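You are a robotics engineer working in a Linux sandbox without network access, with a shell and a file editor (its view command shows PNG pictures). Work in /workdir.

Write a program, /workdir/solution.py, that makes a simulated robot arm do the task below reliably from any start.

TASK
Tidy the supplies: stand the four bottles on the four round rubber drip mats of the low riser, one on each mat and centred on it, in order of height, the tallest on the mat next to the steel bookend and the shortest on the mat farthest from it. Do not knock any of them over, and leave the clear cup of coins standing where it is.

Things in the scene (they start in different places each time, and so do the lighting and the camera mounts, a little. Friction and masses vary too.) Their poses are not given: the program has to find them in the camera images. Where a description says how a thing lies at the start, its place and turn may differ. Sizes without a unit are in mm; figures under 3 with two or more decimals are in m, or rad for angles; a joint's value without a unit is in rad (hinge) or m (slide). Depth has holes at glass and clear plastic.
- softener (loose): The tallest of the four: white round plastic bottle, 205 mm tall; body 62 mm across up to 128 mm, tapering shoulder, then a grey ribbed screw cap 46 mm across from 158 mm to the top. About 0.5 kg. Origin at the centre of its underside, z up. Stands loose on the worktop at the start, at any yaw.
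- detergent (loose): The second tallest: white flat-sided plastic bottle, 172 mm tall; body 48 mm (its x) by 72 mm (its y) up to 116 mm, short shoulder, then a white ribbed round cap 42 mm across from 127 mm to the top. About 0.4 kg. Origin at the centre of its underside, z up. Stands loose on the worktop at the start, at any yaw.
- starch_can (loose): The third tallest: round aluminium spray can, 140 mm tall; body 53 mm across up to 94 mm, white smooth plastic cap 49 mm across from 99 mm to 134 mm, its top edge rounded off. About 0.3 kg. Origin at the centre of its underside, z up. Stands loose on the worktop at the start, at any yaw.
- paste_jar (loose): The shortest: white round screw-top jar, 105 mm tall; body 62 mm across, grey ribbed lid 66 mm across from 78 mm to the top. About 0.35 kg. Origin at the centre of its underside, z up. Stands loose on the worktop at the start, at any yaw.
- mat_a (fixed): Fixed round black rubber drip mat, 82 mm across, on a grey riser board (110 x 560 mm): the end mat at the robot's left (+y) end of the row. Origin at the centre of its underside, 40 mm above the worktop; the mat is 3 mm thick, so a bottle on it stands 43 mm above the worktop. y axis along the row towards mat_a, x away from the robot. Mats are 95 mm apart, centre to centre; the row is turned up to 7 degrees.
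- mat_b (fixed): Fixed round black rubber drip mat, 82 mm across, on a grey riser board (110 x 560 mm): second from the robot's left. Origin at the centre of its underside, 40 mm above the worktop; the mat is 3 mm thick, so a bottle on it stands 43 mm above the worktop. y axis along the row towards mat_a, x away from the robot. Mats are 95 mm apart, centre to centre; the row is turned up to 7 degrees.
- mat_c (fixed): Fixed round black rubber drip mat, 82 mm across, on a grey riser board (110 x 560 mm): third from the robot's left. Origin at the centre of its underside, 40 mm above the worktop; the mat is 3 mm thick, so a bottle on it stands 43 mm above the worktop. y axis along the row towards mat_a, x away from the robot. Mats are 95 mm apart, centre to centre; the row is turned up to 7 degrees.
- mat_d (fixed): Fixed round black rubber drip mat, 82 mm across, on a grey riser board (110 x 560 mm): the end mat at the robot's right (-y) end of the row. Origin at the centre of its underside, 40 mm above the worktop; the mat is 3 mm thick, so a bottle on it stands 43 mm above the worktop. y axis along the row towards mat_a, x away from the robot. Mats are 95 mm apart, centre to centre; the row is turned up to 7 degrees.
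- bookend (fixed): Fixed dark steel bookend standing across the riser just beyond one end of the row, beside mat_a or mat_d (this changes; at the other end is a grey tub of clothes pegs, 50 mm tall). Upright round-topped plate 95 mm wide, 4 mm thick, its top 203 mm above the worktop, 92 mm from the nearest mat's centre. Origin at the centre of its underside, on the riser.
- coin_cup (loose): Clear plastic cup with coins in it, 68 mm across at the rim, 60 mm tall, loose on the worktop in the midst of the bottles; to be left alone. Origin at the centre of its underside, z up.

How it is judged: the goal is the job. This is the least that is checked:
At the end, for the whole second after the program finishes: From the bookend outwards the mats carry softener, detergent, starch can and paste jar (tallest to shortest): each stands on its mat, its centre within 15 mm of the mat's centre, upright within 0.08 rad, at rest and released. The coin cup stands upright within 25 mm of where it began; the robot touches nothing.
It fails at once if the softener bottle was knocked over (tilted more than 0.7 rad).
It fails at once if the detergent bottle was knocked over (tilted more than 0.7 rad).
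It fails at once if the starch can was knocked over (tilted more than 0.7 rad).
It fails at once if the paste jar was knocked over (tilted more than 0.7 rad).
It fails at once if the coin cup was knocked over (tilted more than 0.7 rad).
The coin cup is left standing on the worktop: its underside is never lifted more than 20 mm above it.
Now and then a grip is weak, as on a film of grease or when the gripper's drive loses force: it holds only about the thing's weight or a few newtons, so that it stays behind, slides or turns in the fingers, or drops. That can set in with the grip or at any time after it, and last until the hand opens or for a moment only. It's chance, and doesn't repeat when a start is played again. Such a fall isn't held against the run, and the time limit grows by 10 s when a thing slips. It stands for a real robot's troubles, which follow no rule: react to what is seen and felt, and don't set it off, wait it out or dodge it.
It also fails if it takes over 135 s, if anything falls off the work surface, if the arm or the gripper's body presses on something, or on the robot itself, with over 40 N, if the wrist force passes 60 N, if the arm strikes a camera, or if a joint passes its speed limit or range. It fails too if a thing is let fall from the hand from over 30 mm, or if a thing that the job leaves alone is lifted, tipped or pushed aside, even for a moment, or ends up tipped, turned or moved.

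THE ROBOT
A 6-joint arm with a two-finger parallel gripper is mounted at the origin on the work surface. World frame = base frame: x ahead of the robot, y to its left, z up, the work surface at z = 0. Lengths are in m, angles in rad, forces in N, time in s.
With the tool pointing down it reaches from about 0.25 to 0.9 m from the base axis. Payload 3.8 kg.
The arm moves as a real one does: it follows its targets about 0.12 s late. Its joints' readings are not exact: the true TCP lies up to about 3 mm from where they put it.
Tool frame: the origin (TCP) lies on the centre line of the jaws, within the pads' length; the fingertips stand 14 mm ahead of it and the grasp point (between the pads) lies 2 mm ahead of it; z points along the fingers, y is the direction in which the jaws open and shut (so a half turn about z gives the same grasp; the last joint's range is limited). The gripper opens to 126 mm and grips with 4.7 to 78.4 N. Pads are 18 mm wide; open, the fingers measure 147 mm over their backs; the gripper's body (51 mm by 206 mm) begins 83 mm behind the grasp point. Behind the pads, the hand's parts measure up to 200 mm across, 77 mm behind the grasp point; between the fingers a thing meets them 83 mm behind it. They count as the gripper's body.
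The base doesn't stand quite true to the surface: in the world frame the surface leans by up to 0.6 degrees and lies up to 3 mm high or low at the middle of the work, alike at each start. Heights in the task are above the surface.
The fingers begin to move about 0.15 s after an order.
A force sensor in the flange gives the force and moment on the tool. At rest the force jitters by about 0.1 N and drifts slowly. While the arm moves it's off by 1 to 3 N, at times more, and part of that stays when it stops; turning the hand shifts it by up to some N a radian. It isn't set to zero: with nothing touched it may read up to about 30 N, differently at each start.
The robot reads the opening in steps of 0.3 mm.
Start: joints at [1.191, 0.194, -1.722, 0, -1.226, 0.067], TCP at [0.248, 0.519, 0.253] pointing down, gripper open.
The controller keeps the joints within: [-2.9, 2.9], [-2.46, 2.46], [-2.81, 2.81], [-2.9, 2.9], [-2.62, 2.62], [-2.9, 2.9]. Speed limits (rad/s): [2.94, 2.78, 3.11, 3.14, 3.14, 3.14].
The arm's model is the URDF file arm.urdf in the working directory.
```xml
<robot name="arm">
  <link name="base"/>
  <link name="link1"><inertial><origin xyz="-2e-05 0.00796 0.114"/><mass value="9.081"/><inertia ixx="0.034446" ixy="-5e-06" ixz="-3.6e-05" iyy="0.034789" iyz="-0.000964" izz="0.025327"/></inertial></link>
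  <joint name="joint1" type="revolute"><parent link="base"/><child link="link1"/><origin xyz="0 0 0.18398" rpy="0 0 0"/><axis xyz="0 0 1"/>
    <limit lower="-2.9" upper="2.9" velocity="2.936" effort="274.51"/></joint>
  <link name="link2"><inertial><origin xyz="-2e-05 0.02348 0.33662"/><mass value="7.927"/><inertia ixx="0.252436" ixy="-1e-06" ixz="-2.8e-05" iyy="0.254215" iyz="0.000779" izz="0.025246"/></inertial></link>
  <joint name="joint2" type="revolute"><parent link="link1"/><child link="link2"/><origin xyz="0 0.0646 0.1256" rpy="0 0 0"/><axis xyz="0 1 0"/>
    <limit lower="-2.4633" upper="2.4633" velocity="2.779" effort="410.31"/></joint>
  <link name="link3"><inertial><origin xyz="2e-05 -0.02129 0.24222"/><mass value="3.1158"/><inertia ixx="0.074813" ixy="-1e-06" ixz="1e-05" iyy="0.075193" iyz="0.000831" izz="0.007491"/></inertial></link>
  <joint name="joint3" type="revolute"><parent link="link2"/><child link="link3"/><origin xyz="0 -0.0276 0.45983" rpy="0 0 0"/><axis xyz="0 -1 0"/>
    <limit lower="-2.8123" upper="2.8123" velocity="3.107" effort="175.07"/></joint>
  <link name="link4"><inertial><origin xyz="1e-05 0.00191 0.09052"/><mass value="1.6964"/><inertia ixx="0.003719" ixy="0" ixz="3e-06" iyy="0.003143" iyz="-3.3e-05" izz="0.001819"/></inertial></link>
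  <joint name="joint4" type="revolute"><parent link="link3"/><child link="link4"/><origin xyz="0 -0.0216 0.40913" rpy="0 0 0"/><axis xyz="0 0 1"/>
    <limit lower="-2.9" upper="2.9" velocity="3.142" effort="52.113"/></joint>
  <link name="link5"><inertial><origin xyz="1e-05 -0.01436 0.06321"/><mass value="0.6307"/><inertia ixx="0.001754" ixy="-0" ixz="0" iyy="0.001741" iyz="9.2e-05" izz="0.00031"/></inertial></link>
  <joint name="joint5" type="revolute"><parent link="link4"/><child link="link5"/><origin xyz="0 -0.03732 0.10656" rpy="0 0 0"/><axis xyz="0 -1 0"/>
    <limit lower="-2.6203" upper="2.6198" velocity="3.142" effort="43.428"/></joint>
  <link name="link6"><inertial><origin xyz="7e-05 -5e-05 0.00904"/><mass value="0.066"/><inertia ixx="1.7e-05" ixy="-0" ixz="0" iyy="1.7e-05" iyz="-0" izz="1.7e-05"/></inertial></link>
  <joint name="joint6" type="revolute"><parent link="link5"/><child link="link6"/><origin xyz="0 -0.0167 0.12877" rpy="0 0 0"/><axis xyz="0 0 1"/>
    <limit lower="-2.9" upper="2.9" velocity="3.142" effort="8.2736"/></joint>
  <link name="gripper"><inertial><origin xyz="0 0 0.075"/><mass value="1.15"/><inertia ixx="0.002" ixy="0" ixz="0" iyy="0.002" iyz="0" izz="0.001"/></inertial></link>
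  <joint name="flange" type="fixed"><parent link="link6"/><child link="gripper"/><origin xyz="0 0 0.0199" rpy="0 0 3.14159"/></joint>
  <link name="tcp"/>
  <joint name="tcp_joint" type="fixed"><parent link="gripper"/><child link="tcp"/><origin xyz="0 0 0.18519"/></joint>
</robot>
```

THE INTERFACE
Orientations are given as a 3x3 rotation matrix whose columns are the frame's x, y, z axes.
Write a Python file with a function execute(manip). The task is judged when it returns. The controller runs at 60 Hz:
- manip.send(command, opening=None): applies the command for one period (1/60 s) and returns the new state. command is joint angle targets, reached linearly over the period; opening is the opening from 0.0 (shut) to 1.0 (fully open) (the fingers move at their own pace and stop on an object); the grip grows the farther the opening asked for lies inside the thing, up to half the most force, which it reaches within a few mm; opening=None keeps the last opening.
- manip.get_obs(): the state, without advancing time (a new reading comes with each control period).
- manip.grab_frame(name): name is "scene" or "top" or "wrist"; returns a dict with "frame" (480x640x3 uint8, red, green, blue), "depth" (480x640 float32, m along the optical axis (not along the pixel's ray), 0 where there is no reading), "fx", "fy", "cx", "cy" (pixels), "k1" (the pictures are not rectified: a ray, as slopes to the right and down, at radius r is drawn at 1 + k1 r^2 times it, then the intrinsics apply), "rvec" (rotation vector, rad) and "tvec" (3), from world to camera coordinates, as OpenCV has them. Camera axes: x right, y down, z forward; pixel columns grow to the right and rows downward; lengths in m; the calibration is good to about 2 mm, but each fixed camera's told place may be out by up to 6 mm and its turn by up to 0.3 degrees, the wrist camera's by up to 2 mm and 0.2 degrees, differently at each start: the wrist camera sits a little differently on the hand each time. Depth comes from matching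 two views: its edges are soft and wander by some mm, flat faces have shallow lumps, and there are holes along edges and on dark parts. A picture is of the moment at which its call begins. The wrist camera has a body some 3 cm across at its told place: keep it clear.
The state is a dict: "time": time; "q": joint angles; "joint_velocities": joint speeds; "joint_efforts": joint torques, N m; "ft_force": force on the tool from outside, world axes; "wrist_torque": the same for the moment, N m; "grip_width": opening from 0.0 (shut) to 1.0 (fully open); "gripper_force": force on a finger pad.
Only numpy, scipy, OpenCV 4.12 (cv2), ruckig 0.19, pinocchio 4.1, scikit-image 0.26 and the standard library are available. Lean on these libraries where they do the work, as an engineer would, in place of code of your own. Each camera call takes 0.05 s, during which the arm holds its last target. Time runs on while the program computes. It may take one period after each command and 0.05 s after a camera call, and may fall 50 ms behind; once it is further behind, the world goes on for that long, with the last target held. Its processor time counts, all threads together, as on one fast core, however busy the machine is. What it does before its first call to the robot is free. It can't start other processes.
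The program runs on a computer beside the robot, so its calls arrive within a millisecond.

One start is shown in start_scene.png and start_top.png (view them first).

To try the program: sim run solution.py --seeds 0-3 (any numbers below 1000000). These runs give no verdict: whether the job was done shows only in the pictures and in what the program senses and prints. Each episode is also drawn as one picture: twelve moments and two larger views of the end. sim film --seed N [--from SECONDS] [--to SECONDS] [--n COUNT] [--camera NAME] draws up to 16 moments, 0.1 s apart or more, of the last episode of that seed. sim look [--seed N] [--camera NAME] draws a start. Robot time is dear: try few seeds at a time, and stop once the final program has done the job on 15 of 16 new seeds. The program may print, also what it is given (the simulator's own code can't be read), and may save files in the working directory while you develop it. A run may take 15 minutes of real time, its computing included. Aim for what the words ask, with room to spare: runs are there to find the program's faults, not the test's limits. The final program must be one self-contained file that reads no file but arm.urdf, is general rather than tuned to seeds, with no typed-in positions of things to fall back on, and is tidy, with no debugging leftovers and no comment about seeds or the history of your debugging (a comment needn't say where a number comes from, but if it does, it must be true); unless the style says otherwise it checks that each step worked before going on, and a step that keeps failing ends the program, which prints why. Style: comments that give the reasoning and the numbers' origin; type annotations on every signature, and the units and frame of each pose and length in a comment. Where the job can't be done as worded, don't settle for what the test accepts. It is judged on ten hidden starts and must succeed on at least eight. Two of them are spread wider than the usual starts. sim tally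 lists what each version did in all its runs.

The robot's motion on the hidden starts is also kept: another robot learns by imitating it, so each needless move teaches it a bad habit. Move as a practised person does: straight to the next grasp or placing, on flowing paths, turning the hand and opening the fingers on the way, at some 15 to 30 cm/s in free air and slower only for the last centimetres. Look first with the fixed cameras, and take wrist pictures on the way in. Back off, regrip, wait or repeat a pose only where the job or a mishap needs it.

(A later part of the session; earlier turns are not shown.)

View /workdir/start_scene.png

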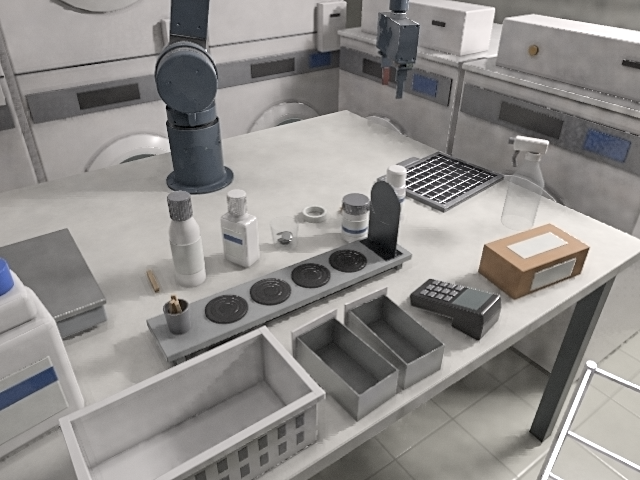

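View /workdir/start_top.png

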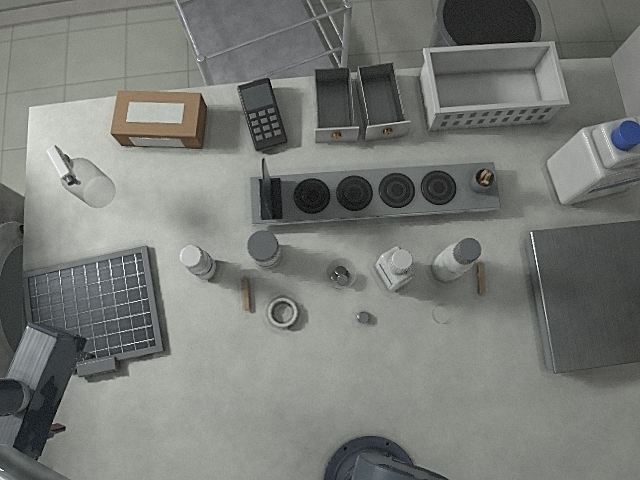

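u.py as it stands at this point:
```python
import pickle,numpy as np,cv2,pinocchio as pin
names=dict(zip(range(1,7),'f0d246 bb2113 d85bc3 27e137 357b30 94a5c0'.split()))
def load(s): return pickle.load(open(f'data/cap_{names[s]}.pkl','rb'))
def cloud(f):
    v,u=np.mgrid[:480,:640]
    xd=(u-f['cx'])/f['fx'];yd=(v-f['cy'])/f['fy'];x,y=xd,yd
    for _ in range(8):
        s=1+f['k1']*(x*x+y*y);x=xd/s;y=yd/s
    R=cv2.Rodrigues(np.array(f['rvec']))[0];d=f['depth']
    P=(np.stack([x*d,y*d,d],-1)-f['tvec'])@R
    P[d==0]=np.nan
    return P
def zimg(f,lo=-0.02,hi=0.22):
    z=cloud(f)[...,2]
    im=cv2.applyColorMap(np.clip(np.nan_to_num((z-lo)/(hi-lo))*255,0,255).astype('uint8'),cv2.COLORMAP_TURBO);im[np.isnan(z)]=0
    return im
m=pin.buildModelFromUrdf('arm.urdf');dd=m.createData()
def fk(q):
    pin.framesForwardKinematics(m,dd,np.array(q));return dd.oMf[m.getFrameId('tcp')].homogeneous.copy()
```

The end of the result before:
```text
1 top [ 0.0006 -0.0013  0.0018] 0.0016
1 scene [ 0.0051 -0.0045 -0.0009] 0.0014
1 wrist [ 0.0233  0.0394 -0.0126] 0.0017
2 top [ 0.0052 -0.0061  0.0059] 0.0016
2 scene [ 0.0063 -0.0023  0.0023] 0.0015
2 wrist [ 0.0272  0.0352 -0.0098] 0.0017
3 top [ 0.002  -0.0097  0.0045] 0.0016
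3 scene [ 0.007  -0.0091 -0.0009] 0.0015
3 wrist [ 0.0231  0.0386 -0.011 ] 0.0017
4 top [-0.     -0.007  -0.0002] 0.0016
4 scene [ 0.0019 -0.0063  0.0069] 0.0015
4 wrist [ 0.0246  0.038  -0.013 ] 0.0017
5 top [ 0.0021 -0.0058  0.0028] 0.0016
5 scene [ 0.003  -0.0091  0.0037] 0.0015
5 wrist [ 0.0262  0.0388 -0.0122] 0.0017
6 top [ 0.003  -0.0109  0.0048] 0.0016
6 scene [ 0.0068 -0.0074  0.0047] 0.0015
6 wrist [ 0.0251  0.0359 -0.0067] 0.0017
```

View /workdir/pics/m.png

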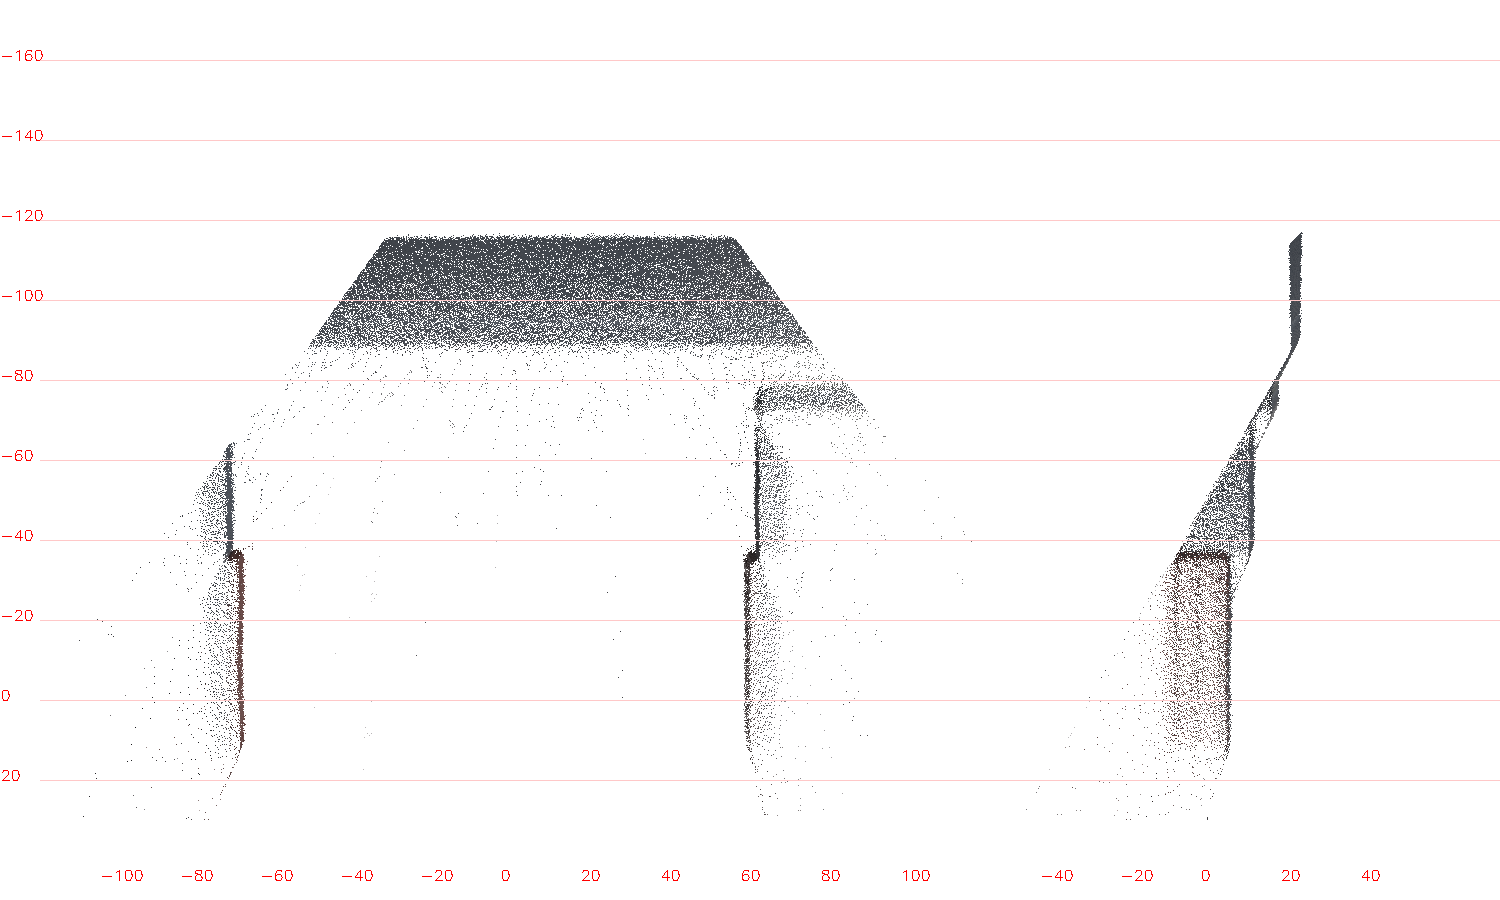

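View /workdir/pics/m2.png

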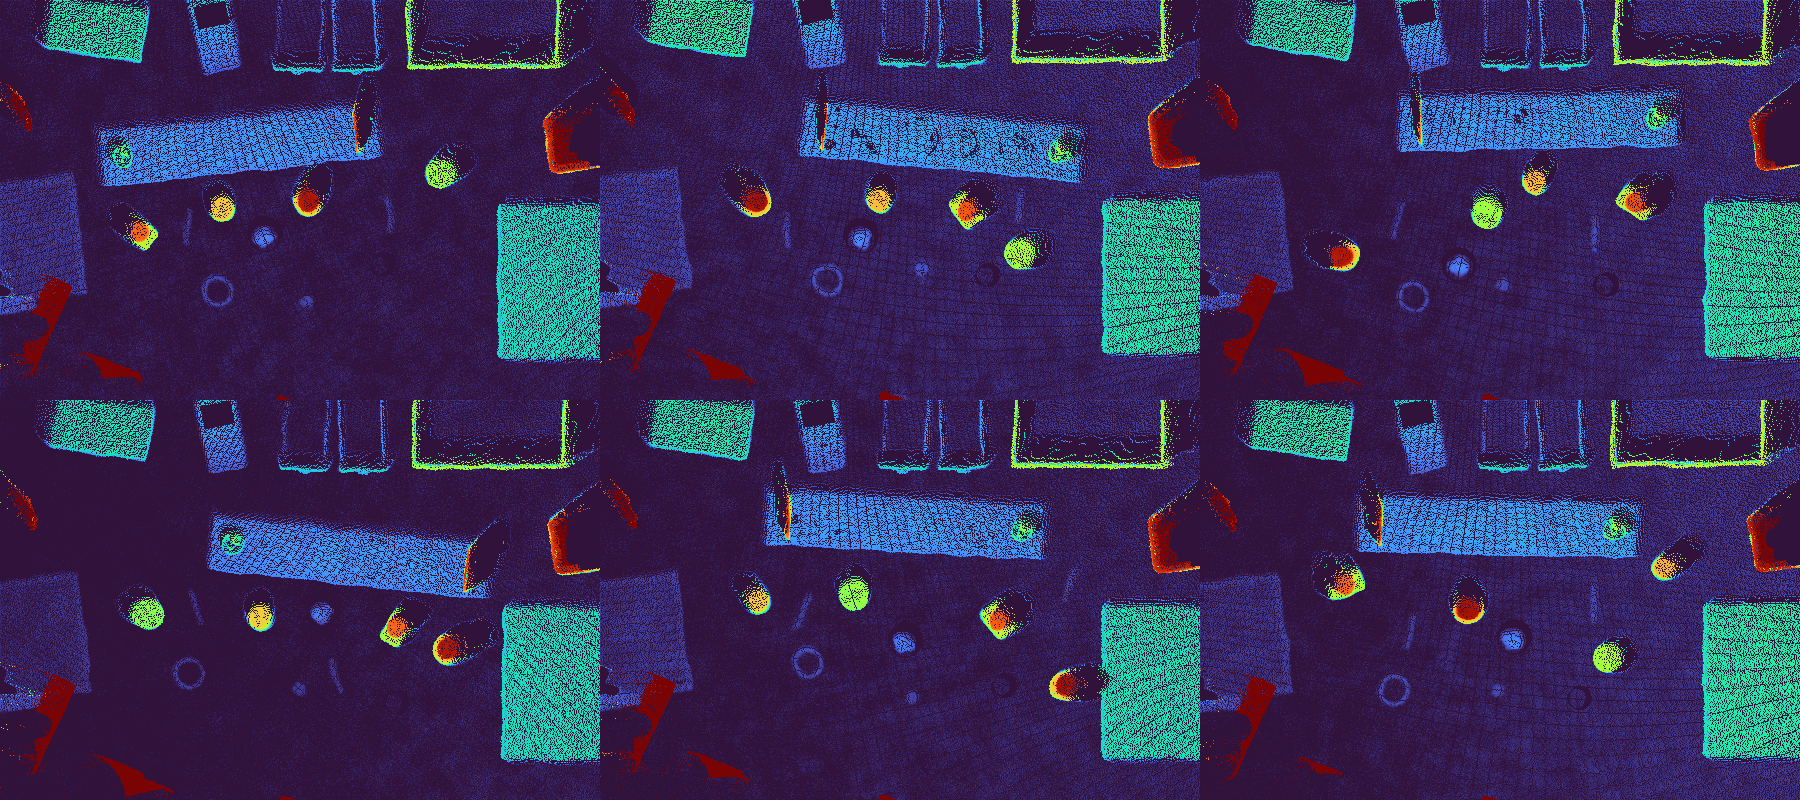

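```bash
cd /workdir; cat > a2.py <<'E'
from u import *
np.set_printoptions(precision=4,suppress=True,linewidth=150)
for s in range(1,7):
  d=load(s);T=fk(d['obs']['q']);P=cloud(d['wrist']);Q=((P-T[:3,3])@T[:3,:3]).reshape(-1,3)*1000
  k=(Q[:,2]>-30)&(Q[:,2]<5)
  o=[]
  for sg in(-1,1):
    a=Q[k&(Q[:,1]*sg>0)];yi=sg*np.percentile(a[:,1]*sg,25);f=a[abs(a[:,1]-yi)<1.5];y=np.median(f[:,1]);
    fr=a[((a[:,1]-y)*sg>1.5)&((a[:,1]-y)*sg<5)]
    o+=[y,np.percentile(f[:,0],97),np.median(fr[:,0])]
  b=Q[(Q[:,2]<-95)&(Q[:,2]>-112)]
  print(s,np.round(o,1),'mid',round((o[0]+o[3])/2,1),'gap',round(o[3]-o[0],1),'body x',np.median(b[:,0]).round(1))
  P=P.reshape(-1,3);k=(abs(P[:,2])<.01)
  A=np.c_[P[k,0]-.25,P[k,1]-.5,np.ones(k.sum())];z=P[k,2];w=z<np.median(z)+.003
  for t in(.003,.002,.002,.002): c=np.linalg.lstsq(A[w],z[w],rcond=None)[0];w=abs(A@c-z)<t
  print('   ',c,np.std((A@c-z)[w]).round(4))
cv2.imwrite('pics/m.png',np.vstack([np.hstack([load(s)['wrist']['frame'][240:,:,::-1] for s in r]) for r in((1,2),(3,4),(5,6))]))
E
python3 a2.py
```

View /workdir/pics/m.png

```text
1 [-64.9   7.    7.1  61.9   6.8   7.1] mid -1.5 gap 126.7 body x 23.9
    [-0.0001 -0.0032 -0.0018] 0.0008
2 [-63.    6.5   6.7  63.5   6.2   6.5] mid 0.2 gap 126.5 body x 23.2
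    [ 0.0024 -0.0034 -0.0019] 0.0008
3 [-63.2   8.    8.1  63.    7.8   8.1] mid -0.1 gap 126.2 body x 24.8
    [-0.0008 -0.0029 -0.0004] 0.0008
4 [-63.4   8.3   8.4  63.2   8.1   8.6] mid -0.1 gap 126.6 body x 25.2
    [-0.0001 -0.0034 -0.0031] 0.0008
5 [-62.8   9.5   9.7  63.7   9.    9.4] mid 0.4 gap 126.5 body x 26.1
    [ 0.0012 -0.0028 -0.0021] 0.0008
6 [-62.3   8.1   8.3  63.6   8.    8.5] mid 0.6 gap 125.8 body x 24.9
    [-0.0006 -0.0033  0.0022] 0.0008
```

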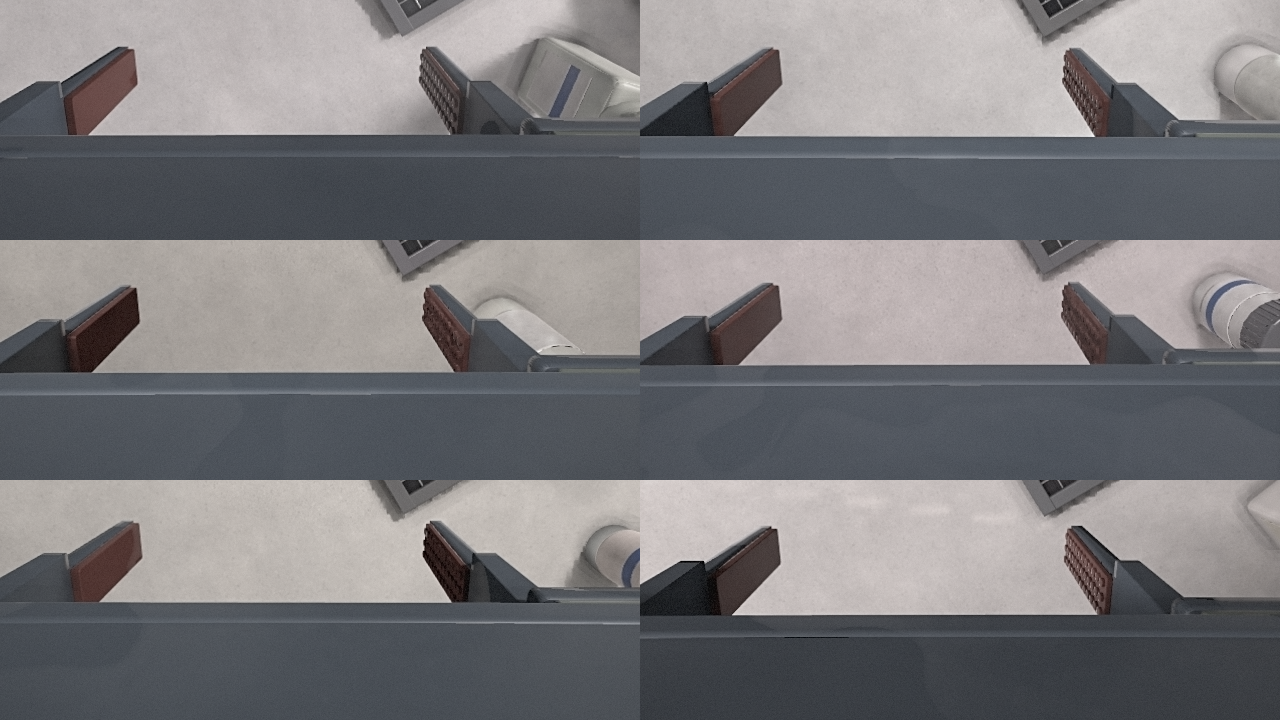

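```bash
cd /workdir; cat > solution.py <<'E'
"""Stand four bottles on the drip mats of the riser, the tallest next to the bookend.

Units are m, rad, N and s. Positions are in the world (base) frame unless a comment says otherwise.
"""
from __future__ import annotations

import itertools
from dataclasses import dataclass
from functools import lru_cache
from typing import Any, Callable, Iterable

import cv2
import numpy as np
import pinocchio as pin
from scipy import ndimage
from scipy.optimize import least_squares
from scipy.spatial.transform import Rotation

Array = np.ndarray
UP = np.array([0.0, 0.0, 1.0])

PERIOD = 1 / 60
STROKE = 0.126
FINGERTIP = 0.014
JOINT_LIMITS = np.array([2.9, 2.46, 2.81, 2.9, 2.62, 2.9])

MAT_RADIUS = 0.041
MAT_PITCH = 0.095
MAT_THICKNESS = 0.003
RISER_HEIGHT = 0.040
RISER_SIZE = (0.110, 0.560)
BOOKEND_OFFSET = 1.5 * MAT_PITCH + 0.092
BOOKEND_HEIGHT = 0.203
BOOKEND_WIDTH = 0.095
CUP_HEIGHT = 0.060

SIDE_MARGIN = 0.016
TOP_MARGIN = 0.025
JAW_MARGIN = 0.036
SQUEEZE = 0.010
CRUISE_SPEED = 0.27
ACCELERATION = 0.9
TURN_SPEED = 1.3
TOUCH_SPEED = 0.02
CORNER = 0.020
STEP = 0.002


class Failure(Exception):
    pass


@dataclass(frozen=True)
class Kind:
    name: str
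    height: float
    top_radius: float
    body_radius: float
    grip_height: float
    grip_width: float


KINDS = (
    Kind("softener", 0.205, 0.023, 0.031, 0.176, 0.046),
    Kind("detergent", 0.172, 0.021, 0.043, 0.145, 0.042),
    Kind("starch can", 0.140, 0.0245, 0.0265, 0.086, 0.053),
    Kind("paste jar", 0.105, 0.033, 0.033, 0.082, 0.066),
)


def hand_down(yaw: float) -> Array:
    c, s = np.cos(yaw), np.sin(yaw)
    return np.array([[c, s, 0.0], [s, -c, 0.0], [0.0, 0.0, -1.0]])


def yaw_of(rotation: Array) -> float:
    return float(np.arctan2(rotation[0, 1], -rotation[1, 1]))


def smoothstep(u: Array | float) -> Array:
    u = np.clip(u, 0.0, 1.0)
    return u * u * (3 - 2 * u)


def circle(centre: Array, radius: float, count: int = 24) -> Array:
    a = np.linspace(0, 2 * np.pi, count, endpoint=False)
    return centre + radius * np.stack([np.cos(a), np.sin(a), 0 * a], -1)


@lru_cache
def pixel_rays(fx: float, fy: float, cx: float, cy: float, k1: float) -> Array:
    v, u = np.mgrid[:480, :640].astype(np.float32)
    x, y = (u - cx) / fx, (v - cy) / fy
    drawn = x * x + y * y
    scale = np.ones_like(x)
    for _ in range(6):
        scale = 1 + k1 * drawn / scale**2
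    return np.stack([x / scale, y / scale, np.ones_like(x)], -1)


class Picture:
    def __init__(self, raw: dict[str, Any]) -> None:
        self.colour, self.depth = raw["frame"], raw["depth"]
        self.lens = tuple(float(raw[k]) for k in ("fx", "fy", "cx", "cy", "k1"))
        self.rotation = cv2.Rodrigues(np.asarray(raw["rvec"], float))[0]
        self.origin = -self.rotation.T @ np.ravel(raw["tvec"])
        self.rays = cv2.transform(pixel_rays(*self.lens), self.rotation.T)
        depth = np.where(self.depth > 0, self.depth, np.float32(np.nan))
        self.points = self.rays * depth[..., None] + self.origin.astype(np.float32)

    def project(self, points: Array) -> Array:
        fx, fy, cx, cy, k1 = self.lens
        local = (points - self.origin) @ self.rotation.T
        slopes = local[..., :2] / np.maximum(local[..., 2:], 1e-3)
        r2 = np.minimum((slopes**2).sum(-1, keepdims=True), 1.5)
        return (slopes * (1 + k1 * r2) * (fx, fy) + (cx, cy)).astype(np.float32)

    def sample(self, image: Array, points: Array) -> Array:
        pixels = self.project(points).reshape(-1, points.shape[-2], 2)
        values = cv2.remap(image, pixels, None, cv2.INTER_LINEAR, borderValue=np.nan)
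        return values.reshape(points.shape[:-1])

    def outline(self, points: Array) -> Array:
        mask = np.zeros(self.depth.shape, np.uint8)
        cv2.fillConvexPoly(mask, cv2.convexHull(self.project(points).round().astype(np.int32)), 1)
        return mask > 0


@dataclass
class Row:
    centre: Array
    angle: float
    bookend_side: int = 1

    def point(self, across: Array | float, along: Array | float) -> Array:
        c, s = np.cos(self.angle), np.sin(self.angle)
        return self.centre + np.multiply.outer(across, [c, s, 0]) + np.multiply.outer(along, [-s, c, 0])

    def mat(self, kind: Kind) -> Array:
        return self.point(0.0, self.bookend_side * (1.5 - KINDS.index(kind)) * MAT_PITCH)


def fit_worktop(picture: Picture) -> Array:
    points = picture.points[::5, ::5].reshape(-1, 3)
    points = points[(np.abs(points[:, 2]) < 0.025) & (np.hypot(points[:, 0], points[:, 1]) < 0.9)]
    basis = np.c_[points[:, :2], np.ones(len(points))]
    plane = np.array([0.0, 0.0, np.median(points[:, 2])])
    for band in (0.008, 0.005, 0.003):
        near = np.abs(basis @ plane - points[:, 2]) < band
        plane = np.linalg.lstsq(basis[near], points[near, 2], rcond=None)[0]
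    return plane


def heights(points: Array, plane: Array) -> Array:
    return points[..., 2] - points[..., 0] * plane[0] - points[..., 1] * plane[1] - plane[2]


def blobs(mask: Array, least: int) -> Iterable[tuple[Array, Array]]:
    labels, _ = ndimage.label(mask)
    for label, box in enumerate(ndimage.find_objects(labels), 1):
        rows, columns = np.nonzero(labels[box] == label)
        if len(rows) >= least:
            yield rows + box[0].start, columns + box[1].start


def fit_mats(picture: Picture, guess: Row, reach: float) -> Row | None:
    grey = cv2.cvtColor(picture.colour, cv2.COLOR_RGB2GRAY).astype(np.float32)
    shade = np.log(cv2.GaussianBlur(grey, (0, 0), 1.0) + 10)
    along = (np.arange(4) - 1.5) * MAT_PITCH
    radii = MAT_RADIUS + np.arange(-reach - 0.002, reach + 0.0021, 0.0005)
    spokes = circle(np.zeros(3), 1.0, 40)
    centres = guess.point(0.0, along)
    probes = centres[:, None, None] + spokes[:, None] * radii[:, None]
    rise = picture.sample(picture.points[..., 2].copy(), probes) - guess.centre[2]
    clear = ~(np.abs(rise) > 0.012).any(-1) & np.isfinite(rise).any(-1)
    if clear.sum() < 40:
        return None
    level = guess.centre[2] + np.nanmedian(rise[clear][:, 0])
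    probes[..., 2] = level - MAT_THICKNESS / 2
    profile = picture.sample(shade, probes)
    step = profile[..., 8:] - profile[..., :-8]
    mat, spoke = np.nonzero(clear & (step.max(-1) > 0.15))
    if np.count_nonzero(np.bincount(mat, minlength=4) >= 20) < 2:
        return None
    edges = probes[mat, spoke, step[mat, spoke].argmax(-1) + 4]

    def misfit(x: Array) -> Array:
        offsets = edges - Row(np.array([x[0], x[1], level]), x[2]).point(0.0, along[mat])
        return np.hypot(offsets[:, 0], offsets[:, 1]) - MAT_RADIUS

    fit = least_squares(misfit, [*guess.centre[:2], guess.angle], loss="cauchy", f_scale=0.0015, max_nfev=15)
    if np.mean(np.abs(fit.fun) < 0.0025) < 0.6:
        return None
    return Row(np.array([*fit.x[:2], level]), float(fit.x[2]), guess.bookend_side)


def find_row(picture: Picture, plane: Array) -> Row | None:
    height = heights(picture.points, plane)
    board = (np.abs(height - RISER_HEIGHT) < 0.007).astype(np.uint8)
    board = cv2.morphologyEx(board, cv2.MORPH_CLOSE, np.ones((3, 3)))
    board = cv2.morphologyEx(board, cv2.MORPH_OPEN, np.ones((5, 5)))
    for pixels in sorted(blobs(board > 0, 2500), key=lambda b: -len(b[0])):
        points = picture.points[pixels]
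        points = points[np.isfinite(points[:, 2])]
        (x, y), size, degrees = cv2.minAreaRect(points[:, :2].copy())
        if abs(min(size) - RISER_SIZE[0]) > 0.04 or max(size) < 0.7 * RISER_SIZE[1]:
            continue
        rough = Row(np.array([x, y, plane @ (x, y, 1) + RISER_HEIGHT + MAT_THICKNESS]),
                    np.radians((degrees + 45) % 90 - 45))
        grey = cv2.cvtColor(picture.colour, cv2.COLOR_RGB2GRAY).astype(np.float32)
        across, along = np.meshgrid(np.arange(-0.015, 0.016, 0.003), np.arange(-0.08, 0.081, 0.003))
        middles = rough.point(across.ravel(), along.ravel())
        mats = rough.point(0.0, (np.arange(4) - 1.5) * MAT_PITCH) - rough.centre
        inner, outer = (np.vstack([circle(m, MAT_RADIUS + d) for m in mats]) for d in (-0.004, 0.004))
        contrast = picture.sample(grey, middles[:, None] + outer) - picture.sample(grey, middles[:, None] + inner)
        rough.centre = middles[np.nan_to_num(np.clip(contrast, -20, 20)).sum(-1).argmax()]
        row = fit_mats(picture, rough, 0.006)
        if row is None:
            continue
        tall = picture.points[(height > 0.11) & (height < BOOKEND_HEIGHT + 0.01)] - row.centre
        across, along = (tall @ (row.point(*axis) - row.centre) for axis in ((1.0, 0.0), (0.0, 1.0)))
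        votes = [np.sum((np.abs(across) < BOOKEND_WIDTH / 2) & (np.abs(along - side * BOOKEND_OFFSET) < 0.02))
                 for side in (-1, 1)]
        if max(votes) > 10 + 3 * min(votes):
            row.bookend_side = 1 if votes[1] > votes[0] else -1
            return row
    return None


def find_standing(picture: Picture, plane: Array, kind: Kind, floor: float = 0.0) -> Array | None:
    height = heights(picture.points, plane) - floor
    level = (np.abs(height - kind.height + 0.002) < 0.008).astype(np.uint8)
    level = cv2.morphologyEx(level, cv2.MORPH_CLOSE, np.ones((3, 3)))
    best, best_misfit = None, 0.014
    for pixels in blobs(level > 0, 80):
        points = picture.points[pixels]
        points = points[np.isfinite(points[:, 2])]
        centre = points.mean(0).astype(float)
        if not 0.2 < np.hypot(*centre[:2]) < 0.9:
            continue
        radii = 2 * np.sqrt(np.linalg.eigvalsh(np.cov(points[:, :2].T)))
        around = picture.sample(height.astype(np.float32), circle(centre, kind.top_radius + 0.014))
        if np.sum(around > kind.height - 0.01) > 6:
            continue
        misfit = np.abs(radii - kind.top_radius).sum() + abs(np.nanmedian(height[pixels]) - kind.height) / 2
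        if misfit < best_misfit:
            best, best_misfit = np.array([*centre[:2], np.median(points[:, 2]) - kind.height]), misfit
    return best


def locate_top(picture: Picture, kind: Kind, guess: Array) -> Array | None:
    top = guess + kind.height * UP
    low, high = (f(picture.project(circle(top, kind.top_radius + 0.02)), 0).astype(int) for f in (np.min, np.max))
    window = np.s_[max(low[1], 0):max(high[1], 0), max(low[0], 0):max(high[0], 0)]
    points = picture.points[window].reshape(-1, 3)
    points = points[(np.hypot(*(points - top)[:, :2].T) < kind.top_radius + 0.02)
                    & (np.abs(points[:, 2] - top[2]) < 0.02)]
    if len(points) < 300:
        return None
    level = np.percentile(points[:, 2], 75)
    disc = points[np.abs(points[:, 2] - level) < 0.008, :2]
    centre, radius = cv2.minEnclosingCircle(disc.copy())
    hull = cv2.convexHull(disc.copy())
    moments = cv2.moments(hull * 1000)
    top = np.array([moments["m10"] / moments["m00"] / 1000, moments["m01"] / moments["m00"] / 1000, level])
    radius = np.sqrt(cv2.contourArea(hull * 1000) / np.pi) / 1000
    rim = circle(top, kind.top_radius + 0.002)
    pixels = picture.project(rim)
    hidden = picture.sample(picture.points[..., 2].copy(), rim) > level + 0.015
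    if hidden.any() or (pixels < 0).any() or (pixels > (639, 479)).any() or abs(radius - kind.top_radius) > 0.005:
        return None
    return top - kind.height * UP


def map_clutter(picture: Picture, plane: Array, known: Array) -> Array:
    height = heights(picture.points, plane)
    solid = (height > 0.012) & ~known
    holes = cv2.morphologyEx((picture.depth == 0).astype(np.uint8), cv2.MORPH_OPEN, np.ones((3, 3))) > 0
    rays = picture.rays[holes & ~known]
    level = plane @ (0.5, 0.0, 1.0) + CUP_HEIGHT
    clear = picture.origin + rays * ((level - picture.origin[2]) / rays[:, 2:])
    points = np.vstack([picture.points[solid], clear])
    points = points[np.hypot(points[:, 0], points[:, 1]) < 1.0]
    cell = 0.012
    cells, index, counts = np.unique(np.round(points[:, 0] / cell) + 1j * np.round(points[:, 1] / cell),
                                     return_inverse=True, return_counts=True)
    tops = np.zeros(len(cells))
    np.maximum.at(tops, index, points[:, 2])
    return np.c_[cells.real * cell, cells.imag * cell, np.full(len(cells), 0.6 * cell), tops][counts >= 3]


def hand_parts(opening: float, held: Kind | None = None) -> Array:
    parts = [(0.0, 0.014, opening / 2 + 0.011, 0.0, -FINGERTIP),
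             (0.0, 0.0255, 0.103, 0.0, 0.075),
             (0.045, 0.045, 0.035, 0.0, 0.145)]
    if held:
        parts.append((0.0, 0.0, 0.0, held.body_radius, -held.grip_height))
    return np.array(parts)


def clear_height(track: Array, yaws: Array, parts: Array, columns: Array) -> Array:
    near = np.all((columns[:, :2] > track.min(0) - 0.17) & (columns[:, :2] < track.max(0) + 0.17), 1)
    columns = columns[near]
    dx, dy = columns[:, 0] - track[:, :1], columns[:, 1] - track[:, 1:]
    c, s = np.cos(yaws)[:, None], np.sin(yaws)[:, None]
    x, y = c * dx + s * dy, np.abs(s * dx - c * dy)
    needed = np.zeros(len(track))
    for middle, half_x, half_y, radius, underside in parts:
        gap2 = np.maximum(np.abs(x - middle) - half_x, 0) ** 2 + np.maximum(y - half_y, 0) ** 2
        under = gap2 < (radius + columns[:, 2] + SIDE_MARGIN) ** 2
        needed = np.maximum(needed, (under * (columns[:, 3] + TOP_MARGIN - underside)).max(1, initial=0.0))
    return needed


def upper_hull(x: Array, z: Array) -> Array:
    hull: list[int] = []
    for i in range(len(x)):
        while len(hull) > 1 and ((z[hull[-1]] - z[hull[-2]]) * (x[i] - x[hull[-2]])
                                 <= (z[i] - z[hull[-2]]) * (x[hull[-1]] - x[hull[-2]])):
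            hull.pop()
        hull.append(i)
    return np.interp(x, x[hull], z[hull])


@dataclass
class Route:
    points: Array
    turned: Array
    cost: float


def plan_route(start: Array, goal: Array, yaws: tuple[float, float], parts: Array, columns: Array,
               floor: float) -> Route:
    span = goal[:2] - start[:2]
    length = np.linalg.norm(span)
    normal = np.array([-span[1], span[0]]) / max(length, 1e-6)
    u = np.linspace(0, 1, int(length / 0.008) + 8)
    turned = smoothstep(u)
    columns = columns[columns[:, 3] + TOP_MARGIN - parts[:, 4].min() > floor]
    best = None
    for along, aside in [(0.5, 0.0), *itertools.product((0.5, 0.1, 0.9), (0.06, -0.06, 0.13, -0.13, 0.22, -0.22))]:
        control = start[:2] + along * span + aside * normal
        track = np.outer((1 - u) ** 2, start[:2]) + np.outer(2 * u * (1 - u), control) + np.outer(u**2, goal[:2])
        if aside and np.hypot(*track.T).min() < 0.28:
            continue
        z = np.maximum(clear_height(track, yaws[0] + turned * (yaws[1] - yaws[0]), parts, columns), floor)
        z[0], z[-1] = max(z[0], start[2]), max(z[-1], goal[2])
        z = upper_hull(u, z)
        points = np.vstack([start, np.c_[track, z], goal])
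        extra = z.max() - max(z[0] if start[2] >= z[0] else floor, floor)
        cost = np.linalg.norm(np.diff(points, axis=0), axis=1).sum() + extra
        if best is None or cost < best.cost:
            best = Route(points, np.r_[0.0, turned, 1.0], cost)
        if not aside and z.max() < max(z[0], z[-1], floor) + 0.02 and (len(parts) < 4 or extra < 0.02):
            break
    return best


class Move:
    def __init__(self, route: Route, start: Array, goal: Array, creep: float = 0.0) -> None:
        table = np.c_[route.points, route.turned]
        self.start = start
        self.turn = Rotation.from_matrix(start.T @ goal).as_rotvec()
        turn_length = np.linalg.norm(self.turn) * CRUISE_SPEED / TURN_SPEED
        weights = np.array([1.0, 1.0, 1.0, turn_length])
        s = np.r_[0.0, np.cumsum(np.linalg.norm(np.diff(table, axis=0) * weights, axis=1) + 1e-9)]
        even = np.linspace(0, s[-1], max(int(s[-1] / STEP), 8))
        table = np.stack([np.interp(even, s, column) for column in table.T], -1)
        pad = len(table) - 1
        padded = np.pad(table, ((pad, pad), (0, 0)), mode="reflect", reflect_type="odd")
        table = ndimage.gaussian_filter1d(padded, min(CORNER / even[1], pad / 4), axis=0)[pad:-pad]
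        chords = np.diff(table, axis=0) * weights
        ds = np.linalg.norm(chords, axis=1) + 1e-9
        s = np.r_[0.0, np.cumsum(ds)]
        bend = np.r_[0.0, np.linalg.norm(np.diff(chords / ds[:, None], axis=0), axis=1) / ds[1:], 0.0]
        limit2 = np.minimum(CRUISE_SPEED**2, ACCELERATION / (bend + 1e-6))
        if creep:
            limit2 = np.minimum(limit2, (TOUCH_SPEED + 5.0 * np.maximum(s[-1] - s - creep, 0)) ** 2)
        limit2[[0, -1]] = 0.0
        ramp = 2 * ACCELERATION * s
        speed2 = np.minimum(np.minimum.accumulate(limit2 - ramp) + ramp,
                            np.minimum.accumulate((limit2 + ramp)[::-1])[::-1] - ramp)
        speed = np.sqrt(np.maximum(speed2, 0))
        times = np.r_[0.0, np.cumsum(2 * ds / (speed[1:] + speed[:-1]))]
        self.times = np.arange(0, times[-1] + 7 * PERIOD, PERIOD)
        table = np.stack([np.interp(self.times - 3 * PERIOD, times, column) for column in table.T], -1)
        self.table = ndimage.uniform_filter1d(table, 7, axis=0, mode="nearest")
        self.clock = 0.0

    @property
    def done(self) -> bool:
        return self.clock >= self.times[-1]

    @property
    def goal(self) -> Array:
        return self.table[-1, :3]

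    def pose(self) -> tuple[Array, Array]:
        *position, turned = (np.interp(self.clock, self.times, column) for column in self.table.T)
        return np.array(position), self.start @ pin.exp3(turned * self.turn)

    def shift(self, offset: Array) -> None:
        self.table[:, :3] += np.outer(smoothstep((self.times - self.clock) / min(0.3, max(self.times[-1] - self.clock, PERIOD))), offset)


class Arm:
    def __init__(self, manip: Any) -> None:
        self.model = pin.buildModelFromUrdf("arm.urdf")
        self.data = self.model.createData()
        self.tcp = self.model.getFrameId("tcp")
        self.manip = manip
        self.state = manip.get_obs()
        self.command = np.array(self.state["q"])
        self.position, self.rotation = self.forward(self.command)
        self.opening = STROKE
        self.owed: list[float] = []

    def forward(self, q: Array) -> tuple[Array, Array]:
        pin.framesForwardKinematics(self.model, self.data, np.asarray(q))
        pose = self.data.oMf[self.tcp]
        return pose.translation.copy(), pose.rotation.copy()

    def inverse(self, position: Array, rotation: Array, q: Array) -> Array | None:
        for _ in range(30):
            p, r = self.forward(q)
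            error = np.r_[position - p, pin.log3(rotation @ r.T)]
            if np.abs(error).max() < 1e-5:
                return q if np.all(np.abs(q) < JOINT_LIMITS - 0.03) else None
            jacobian = pin.computeFrameJacobian(self.model, self.data, q, self.tcp, pin.LOCAL_WORLD_ALIGNED)
            step = jacobian.T @ np.linalg.solve(jacobian @ jacobian.T + 1e-5 * np.eye(6), error)
            q = q + step / max(1.0, 2 * np.abs(step).max())
        return None

    @property
    def width(self) -> float:
        return self.state["grip_width"] * STROKE

    def send(self, position: Array, rotation: Array) -> None:
        q = self.inverse(position, rotation, self.command)
        if q is None:
            raise Failure(f"the arm cannot reach {position.round(3)}")
        self.command, self.position, self.rotation = q, position, rotation
        self.state = self.manip.send(q, self.opening / STROKE)

    def hold(self, until: Callable[[], bool], timeout: float) -> bool:
        for _ in range(round(timeout / PERIOD)):
            self.send(self.position, self.rotation)
            if until():
                return True
        return False

    def advance(self, move: Move, periods: float = 1.0) -> None:
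        move.clock += PERIOD * (periods + (self.owed.pop() if self.owed else 0.0))
        self.send(*move.pose())

    def finish(self, move: Move) -> None:
        while not move.done:
            self.advance(move)

    def brake(self, move: Move) -> None:
        for rate in np.linspace(1, 0, 10)[1:]:
            self.advance(move, rate)

    def look(self, camera: str) -> Picture:
        return Picture(self.manip.grab_frame(camera))

    def glance(self, move: Move) -> Picture:
        for lead in (0.5, 1.0):
            self.advance(move, 1 + lead)
        self.owed = [0.5, 1.0]
        return self.look("wrist")


class Job:
    def __init__(self, manip: Any) -> None:
        self.arm = Arm(manip)
        picture = self.arm.look("top")
        self.plane = fit_worktop(picture)
        self.row = find_row(picture, self.plane)
        self.bottles = {kind: find_standing(picture, self.plane, kind) for kind in KINDS}
        known = np.zeros(picture.depth.shape, bool)
        for kind, base in self.bottles.items():
            known |= picture.outline(np.vstack([circle(base + z * UP, kind.body_radius + 0.01) for z in (0, kind.height)]))
        self.arm.forward(self.arm.command)
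        chain = np.array([frame.translation for frame in self.arm.data.oMi] + [self.arm.position - 0.02 * UP])
        known |= np.hypot(picture.points[..., 0], picture.points[..., 1]) < 0.2
        high = picture.points[..., 2] > 0.0
        clutter = map_clutter(picture, self.plane, known)
        hand = np.hypot(*(clutter[:, :2] - self.arm.position[:2]).T) < 0.2
        bearing = np.arctan2(clutter[:, 1], clutter[:, 0])
        self.clutter = clutter[~(hand | (np.abs(bearing - self.arm.command[0]) < 0.4))]
        self.arm.look("wrist")

    def obstacles(self, bottles: dict[Kind, Array]) -> Array:
        across = np.linspace(-0.5, 0.5, 9) * BOOKEND_WIDTH
        plate = self.row.point(across, self.row.bookend_side * BOOKEND_OFFSET)
        top = self.row.centre[2] - RISER_HEIGHT - MAT_THICKNESS + BOOKEND_HEIGHT
        return np.vstack([self.clutter, *[(x, y, 0.007, top) for x, y, _ in plate],
                          *[(*base[:2], kind.body_radius, base[2] + kind.height) for kind, base in bottles.items()]])

    def free_yaw(self, kind: Kind, base: Array, columns: Array) -> float | None:
        yaws = self.row.angle + np.pi / 2 + np.radians(sorted(range(-180, 91, 10), key=abs))
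        needed = clear_height(np.tile(base[:2], (len(yaws), 1)), yaws, hand_parts(kind.grip_width + JAW_MARGIN), columns)
        good = (needed < base[2] + kind.grip_height + TOP_MARGIN / 2) & (np.abs(np.arctan2(base[1], base[0]) - yaws) < 2.7)
        return float(yaws[good.argmax()]) if good.any() else None

    def plan_carry(self, kind: Kind, bottles: dict[Kind, Array]) -> tuple[float, float, Route] | None:
        columns = self.obstacles({k: base for k, base in bottles.items() if k != kind})
        base, mat = bottles[kind], self.row.mat(kind)
        yaws = self.free_yaw(kind, base, columns), self.free_yaw(kind, mat, columns)
        if None in yaws:
            return None
        floor = mat[2] - RISER_HEIGHT - MAT_THICKNESS + CUP_HEIGHT + TOP_MARGIN + kind.grip_height
        return *yaws, plan_route(base + kind.grip_height * UP, mat + kind.grip_height * UP, yaws,
                                 hand_parts(kind.grip_width, kind), columns, floor)

    def plan_order(self, todo: list[Kind]) -> list[Kind]:
        @lru_cache
        def carry_cost(kind: Kind, before: frozenset[Kind]) -> float:
            plan = self.plan_carry(kind, self.bottles | {k: self.row.mat(k) for k in before})
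            return plan[2].cost if plan else np.inf

        def total(order: tuple[Kind, ...]) -> float:
            starts = [self.arm.position] + [self.row.mat(k) for k in order]
            return sum(np.linalg.norm((self.bottles[k] - starts[i])[:2]) + carry_cost(k, frozenset(order[:i]))
                       for i, k in enumerate(order))

        return list(min(itertools.permutations(todo), key=total))

    def update(self, picture: Picture, skip: Kind | None = None) -> set[Kind]:
        seen = set()
        for kind, base in self.bottles.items():
            found = None if kind == skip else locate_top(picture, kind, base)
            if found is not None:
                print(f"   {kind.name} moved by", ((found - base) * 1000).round(1))
                self.bottles[kind] = found
                seen.add(kind)
        row = fit_mats(picture, self.row, 0.012)
        if row:
            print("   row", ((row.centre - self.row.centre) * 1000).round(1), round(row.angle - self.row.angle, 4))
            self.row = row
        return seen

    def pick(self, kind: Kind) -> None:
        arm = self.arm
        yaw = self.plan_carry(kind, self.bottles)[0]
        opening = kind.grip_width + JAW_MARGIN
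        base = self.bottles[kind]
        route = plan_route(arm.position, base + kind.grip_height * UP, (yaw_of(arm.rotation), yaw),
                           hand_parts(max(opening, arm.opening)), self.obstacles(self.bottles),
                           base[2] + kind.height + FINGERTIP + 0.045)
        move = Move(route, arm.rotation, hand_down(yaw))
        start = arm.position
        while np.linalg.norm((arm.position - move.goal)[:2]) > 0.003:
            arm.advance(move)
            if np.linalg.norm((arm.position - start)[:2]) > 0.03:
                arm.opening = opening
        print(" seen", [k.name for k in self.update(arm.glance(move))])
        move.shift(self.bottles[kind] - base)
        arm.finish(move)
        arm.opening = kind.grip_width - SQUEEZE
        arm.hold(lambda: arm.state["gripper_force"] > 30, 1.5)
        print(" grip", arm.width, arm.state["gripper_force"])

    def place(self, kind: Kind) -> None:
        arm = self.arm
        arm.look("wrist")
        _, yaw, route = self.plan_carry(kind, self.bottles)
        route.points[0] = arm.position
        route.points[-1, 2] -= 0.006
        move = Move(route, arm.rotation, hand_down(yaw), creep=0.009)
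        n = 0
        while np.linalg.norm((arm.position - move.goal)) > 0.02:
            arm.advance(move)
            n += 1
            if n % 20 == 0:
                arm.glance(move)
        forces = []
        while not move.done:
            arm.advance(move)
            forces.append(arm.state["ft_force"][2])
            if len(forces) > 8 and forces[-1] - forces[-8] > 2.5:
                print(" contact", (arm.forward(arm.state["q"])[0] - self.row.mat(kind) - kind.grip_height * UP).round(4))
                break
        arm.position = np.array([*arm.position[:2], arm.forward(arm.state["q"])[0][2]])
        arm.opening = kind.grip_width + JAW_MARGIN
        arm.hold(lambda: arm.width > kind.grip_width + 0.012, 1.5)
        self.bottles[kind] = self.row.mat(kind)

    def run(self) -> None:
        arm = self.arm
        order = self.plan_order(list(KINDS))
        for kind in order:
            print(kind.name, arm.state["time"])
            self.pick(kind)
            self.place(kind)
        route = Route(np.array([arm.position, arm.position + 0.11 * UP]), np.array([0.0, 1.0]), 0.0)
        arm.finish(Move(route, arm.rotation, arm.rotation))
        arm.hold(lambda: False, 0.1)
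        self.update(arm.look("wrist"))
        for kind in KINDS:
            print(kind.name, ((self.bottles[kind] - self.row.mat(kind)) * 1000).round(1))


def execute(manip: Any) -> None:
    try:
        Job(manip).run()
    except Failure as failure:
        print(f"Stopped: {failure}")
E
cat > t1.py <<'E'
from u import *
import solution as S,time
np.set_printoptions(precision=4,suppress=True,linewidth=150)
class M:
    def __init__(s,d): s.d=d
    def get_obs(s): return s.d['obs']
    def grab_frame(s,n): return s.d[n]
ims=[]
for s in range(1,7):
    t=time.process_time();j=S.Job(M(load(s)));t1=time.process_time()
    o=j.plan_order(list(S.KINDS));t2=time.process_time()
    print(s,j.row,[k.name for k in o],round(t1-t,2),round(t2-t1,2),len(j.clutter))
    im=np.full((400,600,3),255,'uint8');px=lambda p:(int((.6-p[1])*500),int((.9-p[0])*500))
    for c in j.obstacles(j.bottles): cv2.circle(im,px(c),int(c[2]*500),cv2.applyColorMap(np.uint8([[min(255,c[3]/.22*255)]]),cv2.COLORMAP_TURBO)[0,0].tolist(),-1)
    b=dict(j.bottles)
    for k in o:
        y0,y1,r=j.plan_carry(k,b);print('  ',k.name,b[k],round(y0,2),round(y1,2),round(r.points[:,2].max()-k.grip_height,3));b[k]=j.row.mat(k)
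        cv2.circle(im,px(b[k]),20,(0,0,0));cv2.polylines(im,[np.array([px(p) for p in r.points])],False,(0,0,255))
    ims.append(im)
cv2.imwrite('pics/m.png',np.vstack([np.hstack(ims[:3]),np.hstack(ims[3:])]))
E
OMP_NUM_THREADS=1 python3 t1.py
```

View /workdir/pics/m.png

```text
1 Row(centre=array([0.6121, 0.1211, 0.0449]), angle=0.10859754090781908, bookend_side=-1) ['detergent', 'softener', 'paste jar', 'starch can'] 2.2 0.21 2051
   detergent [0.4352 0.3202 0.0002] 1.68 1.68 0.087
   softener [ 0.4972 -0.0161  0.0006] 1.68 1.68 0.087
   paste jar [ 0.5519 -0.2803  0.0016] 1.68 1.68 0.174
   starch can [ 0.4813  0.1558 -0.0002] 1.68 1.68 0.087
2 Row(centre=array([ 0.6194, -0.0845,  0.0502]), angle=-0.09688708263126314, bookend_side=1) ['softener', 'starch can', 'paste jar', 'detergent'] 0.45 0.15 2080
   softener [0.4955 0.2872 0.003 ] 1.47 1.47 0.092
   starch can [0.4982 0.0423 0.0046] 2.35 1.47 0.119
   paste jar [ 0.3921 -0.2387  0.0056] 1.47 1.47 0.092
   detergent [ 0.4769 -0.1327  0.0048] 1.47 1.47 0.092
3 Row(centre=array([ 0.6587, -0.0772,  0.0485]), angle=0.02351081719136459, bookend_side=1) ['softener', 'starch can', 'detergent', 'paste jar'] 0.22 0.24 1985
   softener [ 0.3866  0.3173 -0.0002] 1.59 1.59 0.09
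   starch can [ 0.5352 -0.0685  0.0047] 1.59 1.59 0.09
   detergent [ 0.4933 -0.2685  0.0064] 1.59 1.59 0.09
   paste jar [0.4736 0.0258 0.0029] 1.59 1.59 0.09
4 Row(centre=array([ 0.5864, -0.1015,  0.0436]), angle=-0.10420003573720274, bookend_side=-1) ['paste jar', 'starch can', 'detergent', 'softener'] 0.15 0.16 2037
   paste jar [ 0.4716  0.3036 -0.0029] 1.47 1.47 0.106
   starch can [ 0.4656  0.0804 -0.002 ] 1.82 1.47 0.086
   detergent [ 0.4437 -0.1918 -0.0002] 1.47 1.47 0.086
   softener [ 0.4024 -0.294   0.    ] 1.47 1.47 0.086
5 Row(centre=array([ 0.652 , -0.0109,  0.0459]), angle=-0.053485834547923654, bookend_side=1) ['starch can', 'detergent', 'paste jar', 'softener'] 0.13 0.39 2080
   starch can [ 0.4968  0.2828 -0.0004] 1.52 1.52 0.088
   detergent [ 0.4584 -0.1953  0.0034] 1.52 1.52 0.088
   paste jar [0.5097 0.0917 0.0002] 1.87 1.52 0.088
   softener [ 0.3294 -0.3292  0.0036] 1.52 1.52 0.088
6 Row(centre=array([0.6463, 0.0038, 0.0483]), angle=-0.023035482789835974, bookend_side=1) ['detergent', 'paste jar', 'starch can', 'softener'] 0.14 0.22 2065
   detergent [ 0.529   0.3088 -0.0006] 1.55 1.55 0.09
   paste jar [ 0.3839 -0.2137  0.0061] 1.55 1.55 0.09
   starch can [ 0.5638 -0.3272  0.0076] 1.55 1.55 0.09
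   softener [0.4799 0.0633 0.0035] 1.55 1.55 0.09
```

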